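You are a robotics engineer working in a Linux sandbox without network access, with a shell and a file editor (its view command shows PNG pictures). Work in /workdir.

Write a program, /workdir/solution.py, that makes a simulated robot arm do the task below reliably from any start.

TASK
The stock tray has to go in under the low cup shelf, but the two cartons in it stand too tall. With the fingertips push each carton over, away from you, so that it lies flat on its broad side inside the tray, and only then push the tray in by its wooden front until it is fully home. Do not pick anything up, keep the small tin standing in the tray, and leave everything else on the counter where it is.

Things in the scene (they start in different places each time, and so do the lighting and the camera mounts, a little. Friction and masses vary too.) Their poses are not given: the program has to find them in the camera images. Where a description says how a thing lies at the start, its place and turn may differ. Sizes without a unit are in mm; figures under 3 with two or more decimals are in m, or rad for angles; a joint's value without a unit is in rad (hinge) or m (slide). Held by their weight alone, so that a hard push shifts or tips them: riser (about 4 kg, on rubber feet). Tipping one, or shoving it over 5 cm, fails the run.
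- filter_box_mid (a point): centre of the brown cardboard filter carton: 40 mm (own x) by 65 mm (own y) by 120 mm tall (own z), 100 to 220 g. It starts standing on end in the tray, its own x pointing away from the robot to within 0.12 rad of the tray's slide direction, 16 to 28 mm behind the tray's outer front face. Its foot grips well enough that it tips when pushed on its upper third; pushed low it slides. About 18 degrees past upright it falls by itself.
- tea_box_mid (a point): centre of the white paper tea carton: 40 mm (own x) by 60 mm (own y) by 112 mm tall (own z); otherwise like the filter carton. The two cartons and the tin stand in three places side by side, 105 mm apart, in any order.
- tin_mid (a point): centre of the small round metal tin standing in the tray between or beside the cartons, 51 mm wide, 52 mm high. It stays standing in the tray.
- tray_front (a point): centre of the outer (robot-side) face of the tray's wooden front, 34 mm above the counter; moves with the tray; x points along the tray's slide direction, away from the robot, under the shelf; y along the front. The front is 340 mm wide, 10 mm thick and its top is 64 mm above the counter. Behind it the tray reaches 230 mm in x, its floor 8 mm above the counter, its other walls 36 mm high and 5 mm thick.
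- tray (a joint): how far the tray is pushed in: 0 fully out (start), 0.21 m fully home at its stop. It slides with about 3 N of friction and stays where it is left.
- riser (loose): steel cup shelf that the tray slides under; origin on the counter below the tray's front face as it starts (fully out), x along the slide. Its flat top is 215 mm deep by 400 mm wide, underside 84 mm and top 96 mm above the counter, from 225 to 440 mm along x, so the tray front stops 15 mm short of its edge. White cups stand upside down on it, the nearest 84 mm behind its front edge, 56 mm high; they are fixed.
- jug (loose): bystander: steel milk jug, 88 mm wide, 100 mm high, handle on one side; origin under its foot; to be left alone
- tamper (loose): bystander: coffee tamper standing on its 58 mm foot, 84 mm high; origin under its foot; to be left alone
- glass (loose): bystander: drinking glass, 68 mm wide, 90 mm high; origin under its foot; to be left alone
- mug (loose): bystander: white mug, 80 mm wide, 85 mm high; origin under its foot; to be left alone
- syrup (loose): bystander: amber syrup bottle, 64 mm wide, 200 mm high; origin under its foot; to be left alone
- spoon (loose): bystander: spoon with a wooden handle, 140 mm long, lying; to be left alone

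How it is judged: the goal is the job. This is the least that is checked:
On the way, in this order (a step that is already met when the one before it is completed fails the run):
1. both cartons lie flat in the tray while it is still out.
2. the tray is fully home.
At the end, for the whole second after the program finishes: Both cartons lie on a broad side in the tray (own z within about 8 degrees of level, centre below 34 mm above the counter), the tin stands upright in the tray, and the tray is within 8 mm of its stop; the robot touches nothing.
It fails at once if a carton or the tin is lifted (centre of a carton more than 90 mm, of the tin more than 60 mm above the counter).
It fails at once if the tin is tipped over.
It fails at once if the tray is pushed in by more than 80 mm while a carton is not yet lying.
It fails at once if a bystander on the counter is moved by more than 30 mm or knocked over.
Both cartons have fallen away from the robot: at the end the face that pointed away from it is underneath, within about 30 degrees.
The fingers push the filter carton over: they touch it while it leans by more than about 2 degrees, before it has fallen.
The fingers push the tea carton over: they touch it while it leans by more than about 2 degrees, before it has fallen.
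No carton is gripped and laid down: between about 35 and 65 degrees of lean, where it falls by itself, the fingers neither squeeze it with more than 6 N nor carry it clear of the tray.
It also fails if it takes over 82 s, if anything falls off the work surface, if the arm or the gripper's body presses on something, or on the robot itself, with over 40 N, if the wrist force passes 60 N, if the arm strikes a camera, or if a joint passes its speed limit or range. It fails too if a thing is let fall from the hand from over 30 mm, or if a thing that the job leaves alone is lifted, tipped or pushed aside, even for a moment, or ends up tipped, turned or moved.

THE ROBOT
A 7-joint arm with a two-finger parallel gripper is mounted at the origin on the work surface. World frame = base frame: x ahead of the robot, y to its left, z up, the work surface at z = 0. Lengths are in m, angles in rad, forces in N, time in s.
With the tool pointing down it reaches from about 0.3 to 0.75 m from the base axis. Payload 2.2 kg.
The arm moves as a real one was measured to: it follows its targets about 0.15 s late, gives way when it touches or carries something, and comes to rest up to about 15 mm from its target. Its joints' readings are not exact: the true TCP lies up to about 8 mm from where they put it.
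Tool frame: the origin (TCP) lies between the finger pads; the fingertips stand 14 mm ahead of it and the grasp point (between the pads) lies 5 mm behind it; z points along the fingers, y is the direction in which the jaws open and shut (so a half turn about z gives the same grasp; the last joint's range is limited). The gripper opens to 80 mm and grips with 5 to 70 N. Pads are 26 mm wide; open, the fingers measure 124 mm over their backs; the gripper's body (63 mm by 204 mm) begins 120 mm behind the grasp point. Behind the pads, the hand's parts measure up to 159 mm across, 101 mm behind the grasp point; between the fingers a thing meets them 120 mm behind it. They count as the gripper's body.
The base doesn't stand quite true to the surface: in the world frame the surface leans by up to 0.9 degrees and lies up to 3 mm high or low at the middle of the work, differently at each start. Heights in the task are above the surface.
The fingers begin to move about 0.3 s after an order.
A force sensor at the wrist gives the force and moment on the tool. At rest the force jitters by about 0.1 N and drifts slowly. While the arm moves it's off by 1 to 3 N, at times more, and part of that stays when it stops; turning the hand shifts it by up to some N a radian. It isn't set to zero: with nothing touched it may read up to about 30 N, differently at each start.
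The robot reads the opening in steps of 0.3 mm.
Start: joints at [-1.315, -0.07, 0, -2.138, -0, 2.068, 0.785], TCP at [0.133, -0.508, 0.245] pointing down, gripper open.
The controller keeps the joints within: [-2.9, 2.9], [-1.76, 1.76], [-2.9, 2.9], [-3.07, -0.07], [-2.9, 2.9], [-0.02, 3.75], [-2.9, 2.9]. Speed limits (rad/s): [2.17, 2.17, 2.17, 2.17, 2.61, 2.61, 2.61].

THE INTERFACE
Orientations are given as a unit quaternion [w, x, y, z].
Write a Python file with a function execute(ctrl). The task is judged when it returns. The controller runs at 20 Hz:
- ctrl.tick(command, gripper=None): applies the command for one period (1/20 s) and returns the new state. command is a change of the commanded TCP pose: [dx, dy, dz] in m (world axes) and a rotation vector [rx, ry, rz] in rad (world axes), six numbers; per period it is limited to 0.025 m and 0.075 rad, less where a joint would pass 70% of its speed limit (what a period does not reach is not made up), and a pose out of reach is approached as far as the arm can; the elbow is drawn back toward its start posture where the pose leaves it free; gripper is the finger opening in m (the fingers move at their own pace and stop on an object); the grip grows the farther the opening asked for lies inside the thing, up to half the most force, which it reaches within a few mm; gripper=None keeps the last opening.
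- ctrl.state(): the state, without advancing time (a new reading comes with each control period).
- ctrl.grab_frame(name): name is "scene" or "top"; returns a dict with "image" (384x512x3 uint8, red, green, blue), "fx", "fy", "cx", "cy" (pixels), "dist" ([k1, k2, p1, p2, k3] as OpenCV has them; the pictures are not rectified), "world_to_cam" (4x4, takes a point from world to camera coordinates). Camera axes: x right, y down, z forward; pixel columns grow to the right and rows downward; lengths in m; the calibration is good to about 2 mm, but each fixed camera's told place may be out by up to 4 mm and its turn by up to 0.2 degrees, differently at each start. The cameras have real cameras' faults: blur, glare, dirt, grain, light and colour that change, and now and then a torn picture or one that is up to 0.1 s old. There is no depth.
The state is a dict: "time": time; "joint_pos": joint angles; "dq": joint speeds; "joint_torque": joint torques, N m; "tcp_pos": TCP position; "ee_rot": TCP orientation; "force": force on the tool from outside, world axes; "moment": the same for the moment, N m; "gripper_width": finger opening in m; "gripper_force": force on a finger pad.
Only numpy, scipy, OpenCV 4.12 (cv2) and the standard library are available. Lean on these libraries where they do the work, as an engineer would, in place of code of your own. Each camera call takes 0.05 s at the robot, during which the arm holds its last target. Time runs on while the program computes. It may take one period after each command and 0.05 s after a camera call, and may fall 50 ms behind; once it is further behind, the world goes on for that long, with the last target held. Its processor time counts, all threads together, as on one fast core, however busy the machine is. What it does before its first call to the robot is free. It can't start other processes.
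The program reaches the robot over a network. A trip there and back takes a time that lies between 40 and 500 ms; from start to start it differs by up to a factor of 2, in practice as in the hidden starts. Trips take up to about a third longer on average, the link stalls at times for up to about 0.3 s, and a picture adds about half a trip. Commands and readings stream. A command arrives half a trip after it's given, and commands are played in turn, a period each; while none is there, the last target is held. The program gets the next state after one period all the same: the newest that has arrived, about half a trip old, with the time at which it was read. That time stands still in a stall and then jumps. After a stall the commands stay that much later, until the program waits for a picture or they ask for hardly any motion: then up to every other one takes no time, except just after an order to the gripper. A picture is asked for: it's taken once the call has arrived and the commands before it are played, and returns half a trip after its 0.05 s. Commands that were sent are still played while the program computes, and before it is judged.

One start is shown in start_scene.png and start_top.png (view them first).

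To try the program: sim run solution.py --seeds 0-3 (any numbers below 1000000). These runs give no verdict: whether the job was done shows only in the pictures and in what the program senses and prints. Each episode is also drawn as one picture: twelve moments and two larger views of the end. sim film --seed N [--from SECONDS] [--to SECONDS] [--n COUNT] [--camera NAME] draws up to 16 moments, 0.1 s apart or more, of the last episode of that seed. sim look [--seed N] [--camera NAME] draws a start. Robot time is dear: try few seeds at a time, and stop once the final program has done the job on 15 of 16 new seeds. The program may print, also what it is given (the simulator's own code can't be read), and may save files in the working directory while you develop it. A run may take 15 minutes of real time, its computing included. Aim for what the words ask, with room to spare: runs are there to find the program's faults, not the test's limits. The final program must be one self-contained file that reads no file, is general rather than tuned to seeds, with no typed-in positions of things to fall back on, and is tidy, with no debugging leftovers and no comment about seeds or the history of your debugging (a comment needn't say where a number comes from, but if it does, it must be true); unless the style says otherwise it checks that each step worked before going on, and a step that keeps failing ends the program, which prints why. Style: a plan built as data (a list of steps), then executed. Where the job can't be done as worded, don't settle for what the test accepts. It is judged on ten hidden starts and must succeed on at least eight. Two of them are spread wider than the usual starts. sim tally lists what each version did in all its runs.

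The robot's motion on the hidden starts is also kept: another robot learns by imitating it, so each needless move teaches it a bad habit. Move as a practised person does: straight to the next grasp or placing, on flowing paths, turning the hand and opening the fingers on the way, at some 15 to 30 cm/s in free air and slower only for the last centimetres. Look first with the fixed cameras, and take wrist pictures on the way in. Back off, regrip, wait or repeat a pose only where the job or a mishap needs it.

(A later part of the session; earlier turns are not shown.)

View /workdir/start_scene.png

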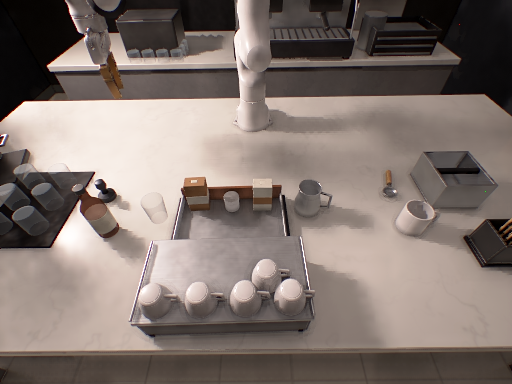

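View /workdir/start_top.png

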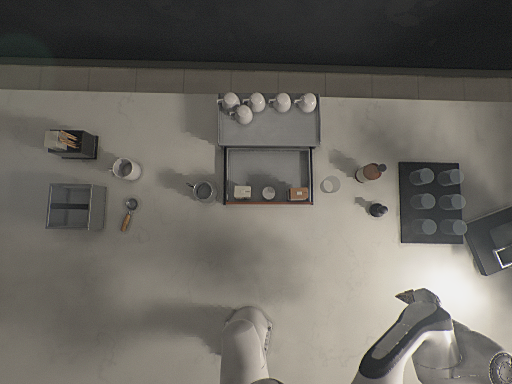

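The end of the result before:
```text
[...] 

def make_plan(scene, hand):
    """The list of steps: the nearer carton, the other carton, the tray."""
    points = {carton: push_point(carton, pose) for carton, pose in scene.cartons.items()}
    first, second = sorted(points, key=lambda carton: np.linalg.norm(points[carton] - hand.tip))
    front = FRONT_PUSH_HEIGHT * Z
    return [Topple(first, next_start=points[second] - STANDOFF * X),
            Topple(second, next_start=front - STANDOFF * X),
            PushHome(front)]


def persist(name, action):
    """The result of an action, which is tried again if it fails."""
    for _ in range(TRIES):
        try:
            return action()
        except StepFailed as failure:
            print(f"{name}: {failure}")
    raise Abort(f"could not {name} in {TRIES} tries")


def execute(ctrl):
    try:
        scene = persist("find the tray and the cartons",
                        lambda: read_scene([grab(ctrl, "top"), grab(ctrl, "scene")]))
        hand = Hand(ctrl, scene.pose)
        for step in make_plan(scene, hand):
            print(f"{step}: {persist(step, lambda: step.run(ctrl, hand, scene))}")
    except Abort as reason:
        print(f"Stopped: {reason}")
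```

```bash
cd /workdir; sim run solution.py --seeds 1000-1007 | tee f1.log | grep -v printed | cut -c1-150 | sed 's/(forces.*limit)//'
cat > sheet.py <<'E'
import re,sys,cv2,numpy as np
R=[]
for s,p in re.findall(r'seed (\d+) drawn, picture: (\S+)',open(sys.argv[1]).read()):
    im=cv2.imread(p); t=lambda k:cv2.resize(im[225*(k//4):225*(k//4)+225,300*(k%4):300*(k%4)+300][45:205,30:270],None,fx=1.5,fy=1.5,interpolation=cv2.INTER_CUBIC)
    r=cv2.hconcat([t(0),t(7),t(8),t(11),cv2.resize(im[745:935,170:455],(360,240),interpolation=cv2.INTER_CUBIC)]);cv2.putText(r,s,(5,20),0,.7,(0,255,255),2);R.append(r)
cv2.imwrite('z.png',cv2.vconcat(R))
E
python3 sheet.py f1.log
```

View /workdir/z.png

```text
seed 1000: ran (13.72 s, 0.24 s of it while the program computed)
  peaks : {'wrist_N': 14.27, 'joint_speed': 0.33}
    push over the tea carton: it lies flat (match 0.80 lying, 0.31 standing)
    push over the filter carton: it lies flat (match 0.90 lying, 0.38 standing)
    push the tray home: its stop was felt after 213 mm
seed 1001: ran (13.97 s, 0.28 s of it while the program computed)
  peaks : {'wrist_N': 14.86, 'joint_speed': 0.31}
    push over the tea carton: it lies flat (match 0.82 lying, 0.42 standing)
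    push over the filter carton: it lies flat (match 0.87 lying, 0.41 standing)
    push the tray home: its stop was felt after 213 mm
seed 1002: ran (13.31 s, 0.28 s of it while the program computed)
  peaks : {'wrist_N': 11.8, 'joint_speed': 0.31}
    push over the filter carton: it lies flat (match 0.83 lying, 0.36 standing)
    push over the tea carton: it lies flat (match 0.82 lying, 0.33 standing)
    push the tray home: its stop was felt after 215 mm
seed 1003: ran (13.33 s, 0.28 s of it while the program computed)
  peaks : {'wrist_N': 11.58, 'joint_speed': 0.38}
    push over the tea carton: it lies flat (match 0.81 lying, 0.38 standing)
    push over the filter carton: it lies flat (match 0.91 lying, 0.47 standing)
    push the tray home: its stop was felt after 215 mm
seed 1004: ran (13.2 s, 0.22 s of it while the program computed)
  peaks : {'wrist_N': 14.26, 'joint_speed': 0.35}
    push over the filter carton: it lies flat (match 0.90 lying, 0.39 standing)
    push over the tea carton: it lies flat (match 0.81 lying, 0.35 standing)
    push the tray home: its stop was felt after 212 mm
seed 1005: ran (13.62 s, 0.28 s of it while the program computed)
  peaks : {'wrist_N': 12.58, 'joint_speed': 0.32}
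    push over the tea carton: it lies flat (match 0.81 lying, 0.41 standing)
    push over the filter carton: it lies flat (match 0.87 lying, 0.42 standing)
    push the tray home: its stop was felt after 215 mm
seed 1006: ran (13.42 s, 0.25 s of it while the program computed)
  peaks : {'wrist_N': 12.58, 'joint_speed': 0.33}
    push over the filter carton: it lies flat (match 0.92 lying, 0.39 standing)
    push over the tea carton: it lies flat (match 0.80 lying, 0.29 standing)
    push the tray home: its stop was felt after 215 mm
seed 1007: ran (13.75 s, 0.26 s of it while the program computed)
  peaks : {'wrist_N': 14.28, 'joint_speed': 0.31}
    push over the filter carton: it lies flat (match 0.83 lying, 0.36 standing)
    push over the tea carton: it lies flat (match 0.76 lying, 0.36 standing)
    push the tray home: its stop was felt after 214 mm
seed 1000 drawn, picture: /workdir/pics/film_32_1000.png
seed 1001 drawn, picture: /workdir/pics/film_32_1001.png
seed 1002 drawn, picture: /workdir/pics/film_32_1002.png
seed 1003 drawn, picture: /workdir/pics/film_32_1003.png
seed 1004 drawn, picture: /workdir/pics/film_32_1004.png
seed 1005 drawn, picture: /workdir/pics/film_32_1005.png
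seed 1006 drawn, picture: /workdir/pics/film_32_1006.png
seed 1007 drawn, picture: /workdir/pics/film_32_1007.png
8 run
```

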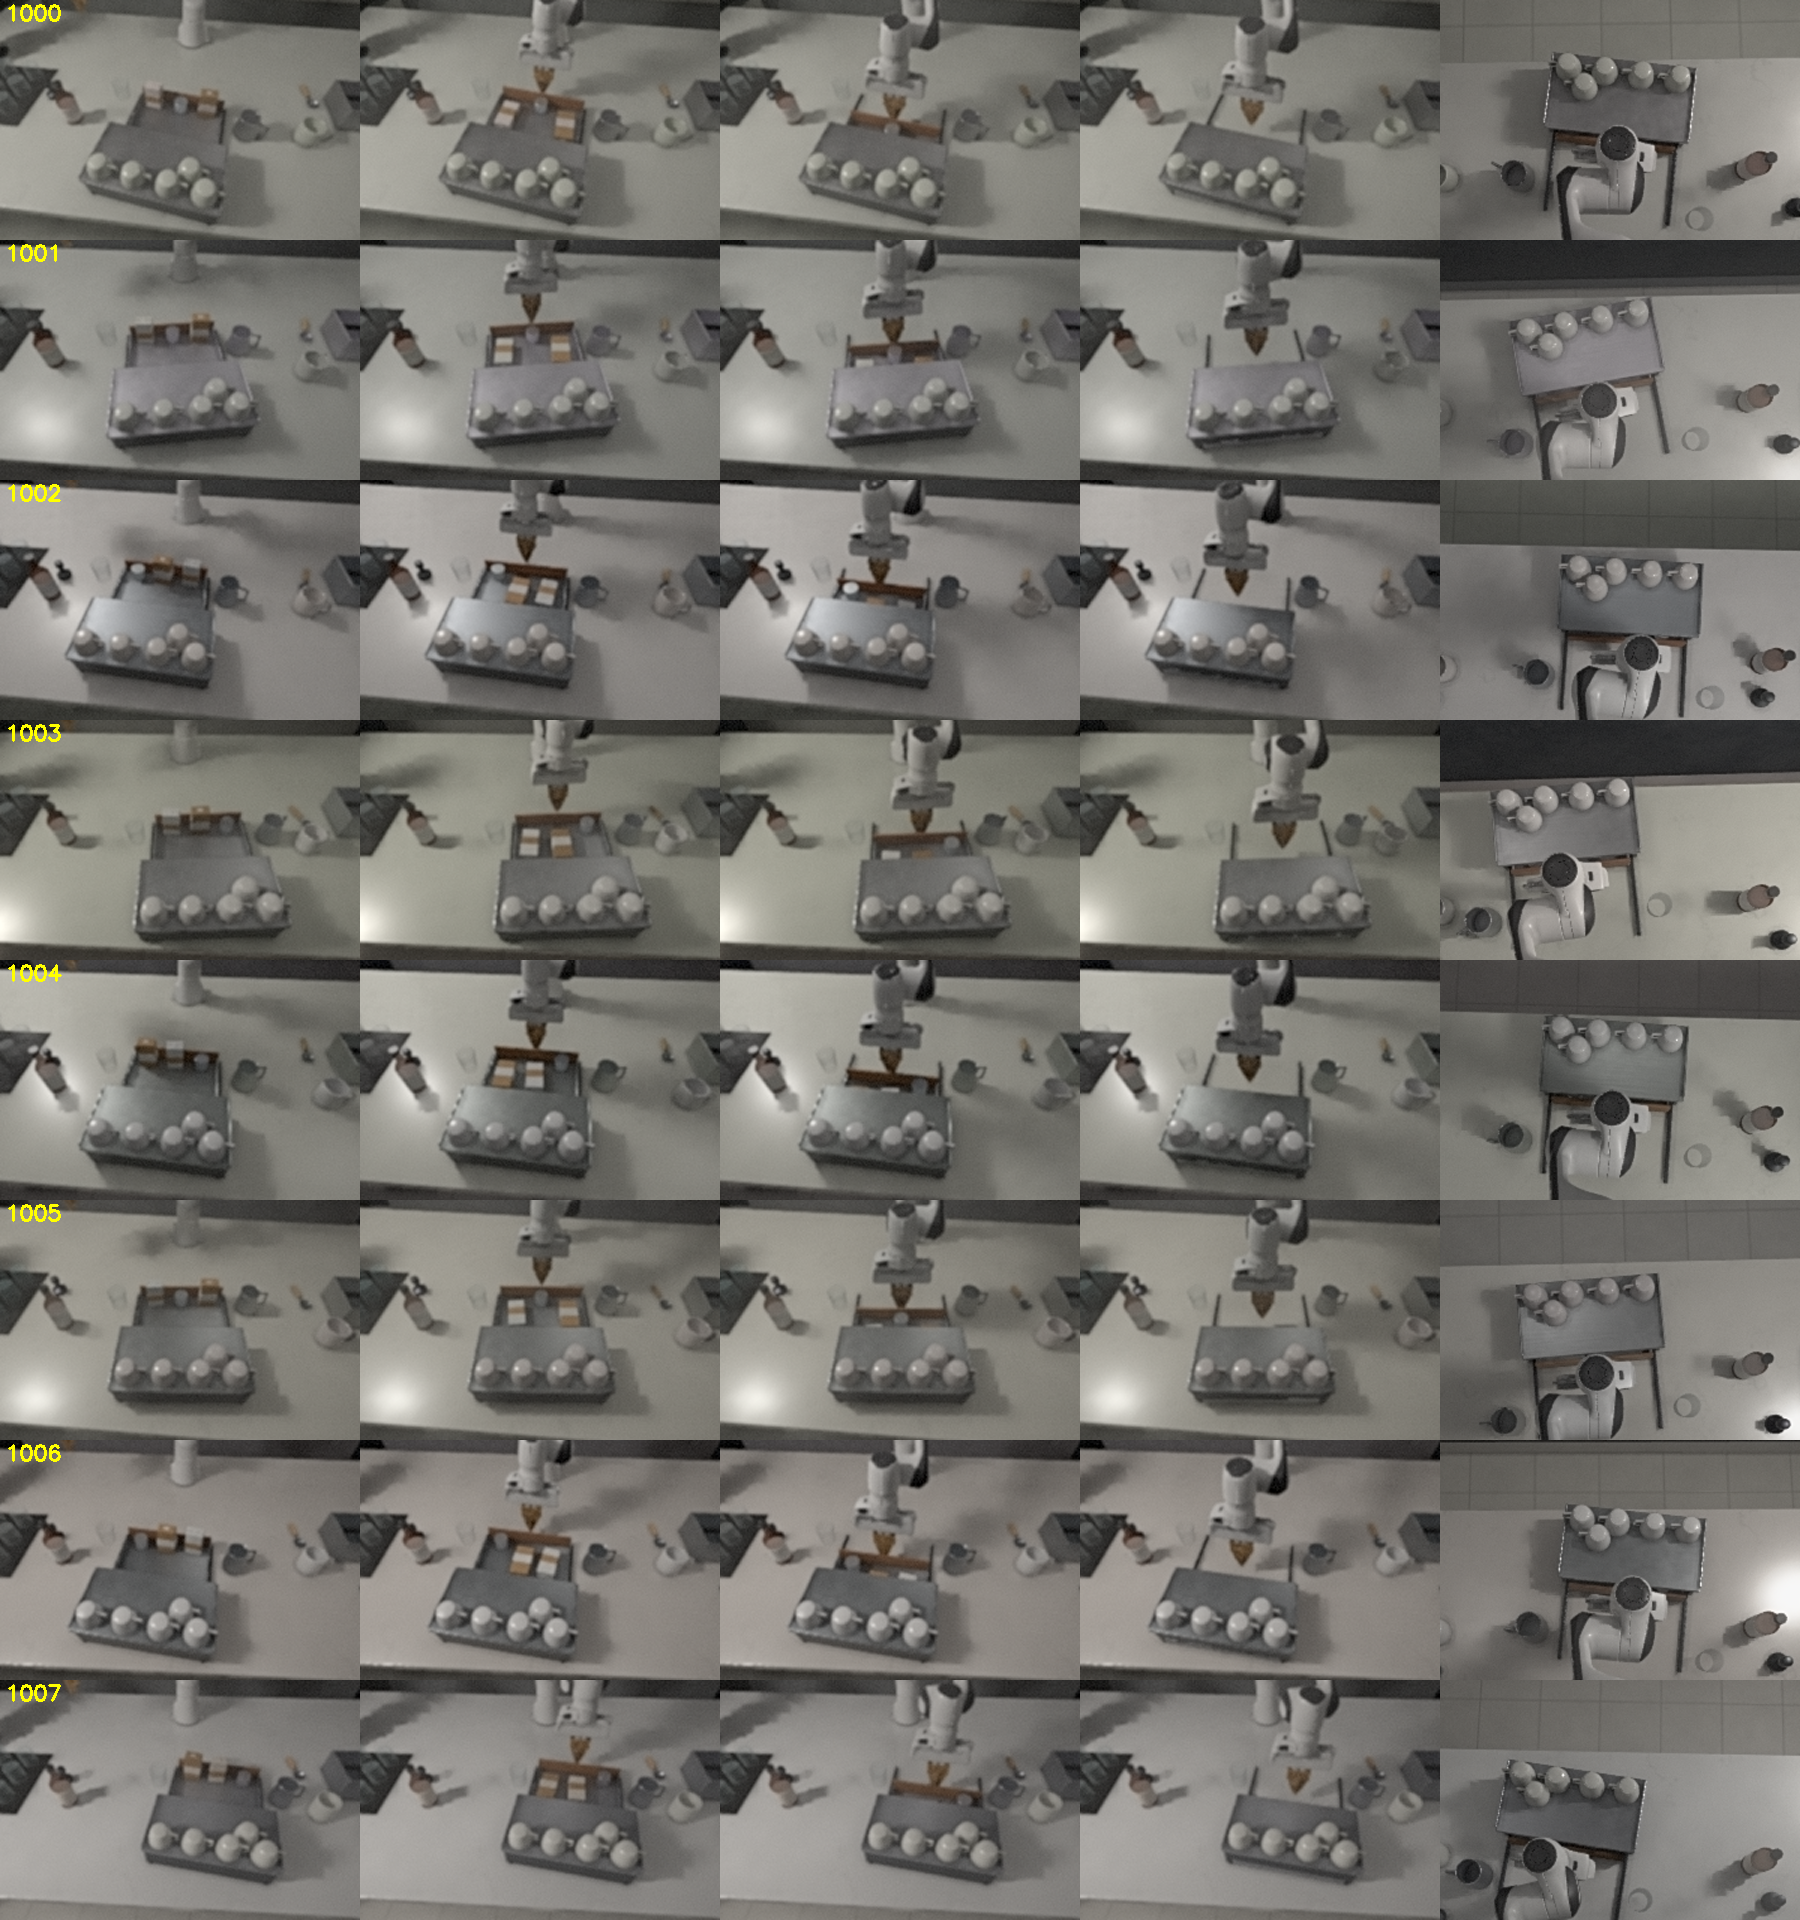

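```bash
cd /workdir; sim run solution.py --seeds 52310-52317 | tee f2.log | grep -v 'printed\|drawn' | cut -c1-150 | sed 's/(forces.*limit)//'; python3 sheet.py f2.log; sim tally
```

View /workdir/z.png

```text
seed 52310: ran (13.63 s, 0.26 s of it while the program computed)
  peaks : {'wrist_N': 14.03, 'joint_speed': 0.35}
    push over the tea carton: it lies flat (match 0.80 lying, 0.42 standing)
    push over the filter carton: it lies flat (match 0.90 lying, 0.44 standing)
    push the tray home: its stop was felt after 211 mm
seed 52311: ran (13.76 s, 0.29 s of it while the program computed)
  peaks : {'wrist_N': 13.91, 'joint_speed': 0.31}
    push over the filter carton: it lies flat (match 0.82 lying, 0.31 standing)
    push over the tea carton: it lies flat (match 0.78 lying, 0.49 standing)
    push the tray home: its stop was felt after 215 mm
seed 52312: ran (12.77 s, 0.28 s of it while the program computed)
  peaks : {'wrist_N': 12.04, 'joint_speed': 0.33}
    push over the filter carton: it lies flat (match 0.82 lying, 0.32 standing)
    push over the tea carton: it lies flat (match 0.81 lying, 0.38 standing)
    push the tray home: its stop was felt after 205 mm
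seed 52313: ran (13.58 s, 0.27 s of it while the program computed)
  peaks : {'wrist_N': 13.0, 'joint_speed': 0.31}
    push over the filter carton: it lies flat (match 0.86 lying, 0.39 standing)
    push over the tea carton: it lies flat (match 0.78 lying, 0.40 standing)
    push the tray home: its stop was felt after 212 mm
seed 52314: ran (13.65 s, 0.28 s of it while the program computed)
  peaks : {'wrist_N': 12.71, 'joint_speed': 0.33}
    push over the tea carton: it lies flat (match 0.73 lying, 0.37 standing)
    push over the filter carton: it lies flat (match 0.91 lying, 0.38 standing)
    push the tray home: its stop was felt after 215 mm
seed 52315: ran (12.97 s, 0.28 s of it while the program computed)
  peaks : {'wrist_N': 11.72, 'joint_speed': 0.31}
    push over the filter carton: it lies flat (match 0.86 lying, 0.30 standing)
    push over the tea carton: it lies flat (match 0.81 lying, 0.40 standing)
    push the tray home: its stop was felt after 212 mm
seed 52316: ran (13.72 s, 0.26 s of it while the program computed)
  peaks : {'wrist_N': 12.93, 'joint_speed': 0.35}
    push over the tea carton: it lies flat (match 0.78 lying, 0.42 standing)
    push over the filter carton: it lies flat (match 0.86 lying, 0.38 standing)
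    push the tray home: its stop was felt after 210 mm
seed 52317: ran (14.43 s, 0.23 s of it while the program computed)
  peaks : {'wrist_N': 12.1, 'joint_speed': 0.35}
    push over the filter carton: it lies flat (match 0.89 lying, 0.40 standing)
    push over the tea carton: it lies flat (match 0.80 lying, 0.39 standing)
    push the tray home: its stop was felt after 216 mm
8 run
version 1, cap.py: 2 runs, on seeds 0-1; peak wrist force 0 N, highest fall 0 mm, largest shift of a thing to be left alone 0 mm
version 2, cap.py: 16 runs, on seeds 2-17; peak wrist force 0 N, highest fall 0 mm, largest shift of a thing to be left alone 0 mm
version 3, dev.py: 1 runs, on seeds 4; peak wrist force 16 N, highest fall 0 mm, largest shift of a thing to be left alone 0 mm
version 4, dev.py: 4 runs, on seeds 0,14,16-17; peak wrist force 14 N, highest fall 0 mm, largest shift of a thing to be left alone 0 mm
version 5, retry.py: 1 runs, on seeds 7; peak wrist force 14 N, highest fall 0 mm, largest shift of a thing to be left alone 0 mm
version 6, solution.py as it stands: 16 runs, on seeds 1000-1007,52310-52317; peak wrist force 15 N, highest fall 0 mm, largest shift of a thing to be left alone 0 mm
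```

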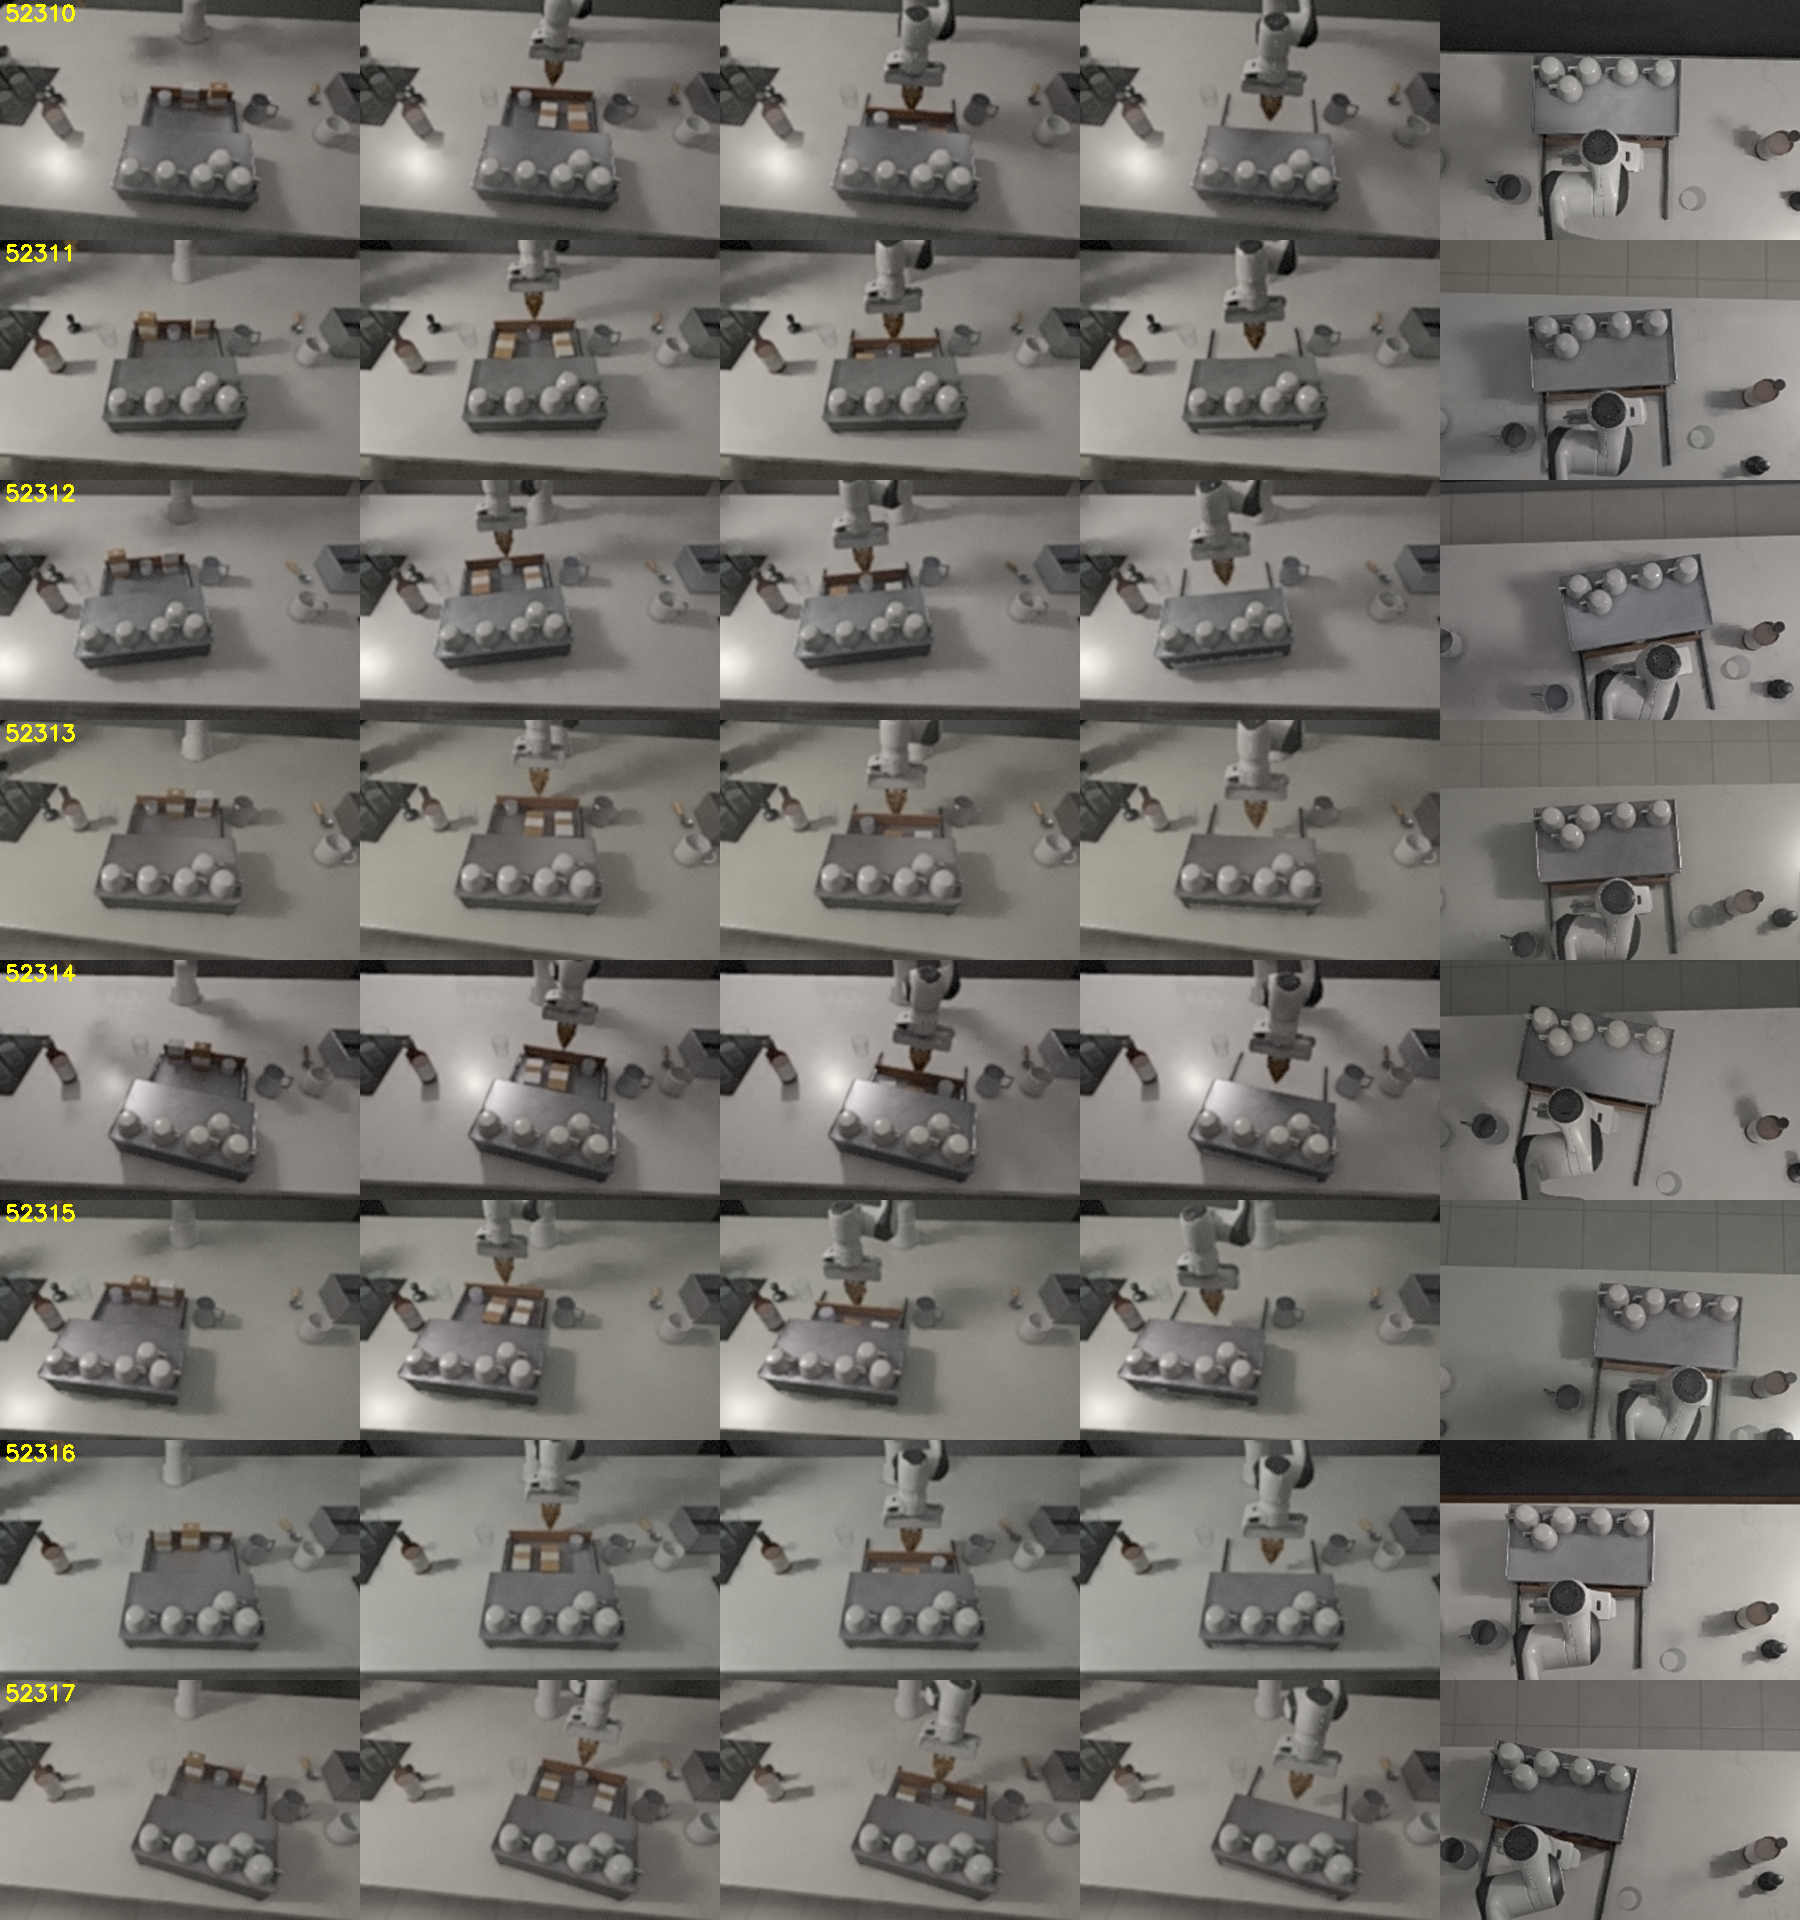

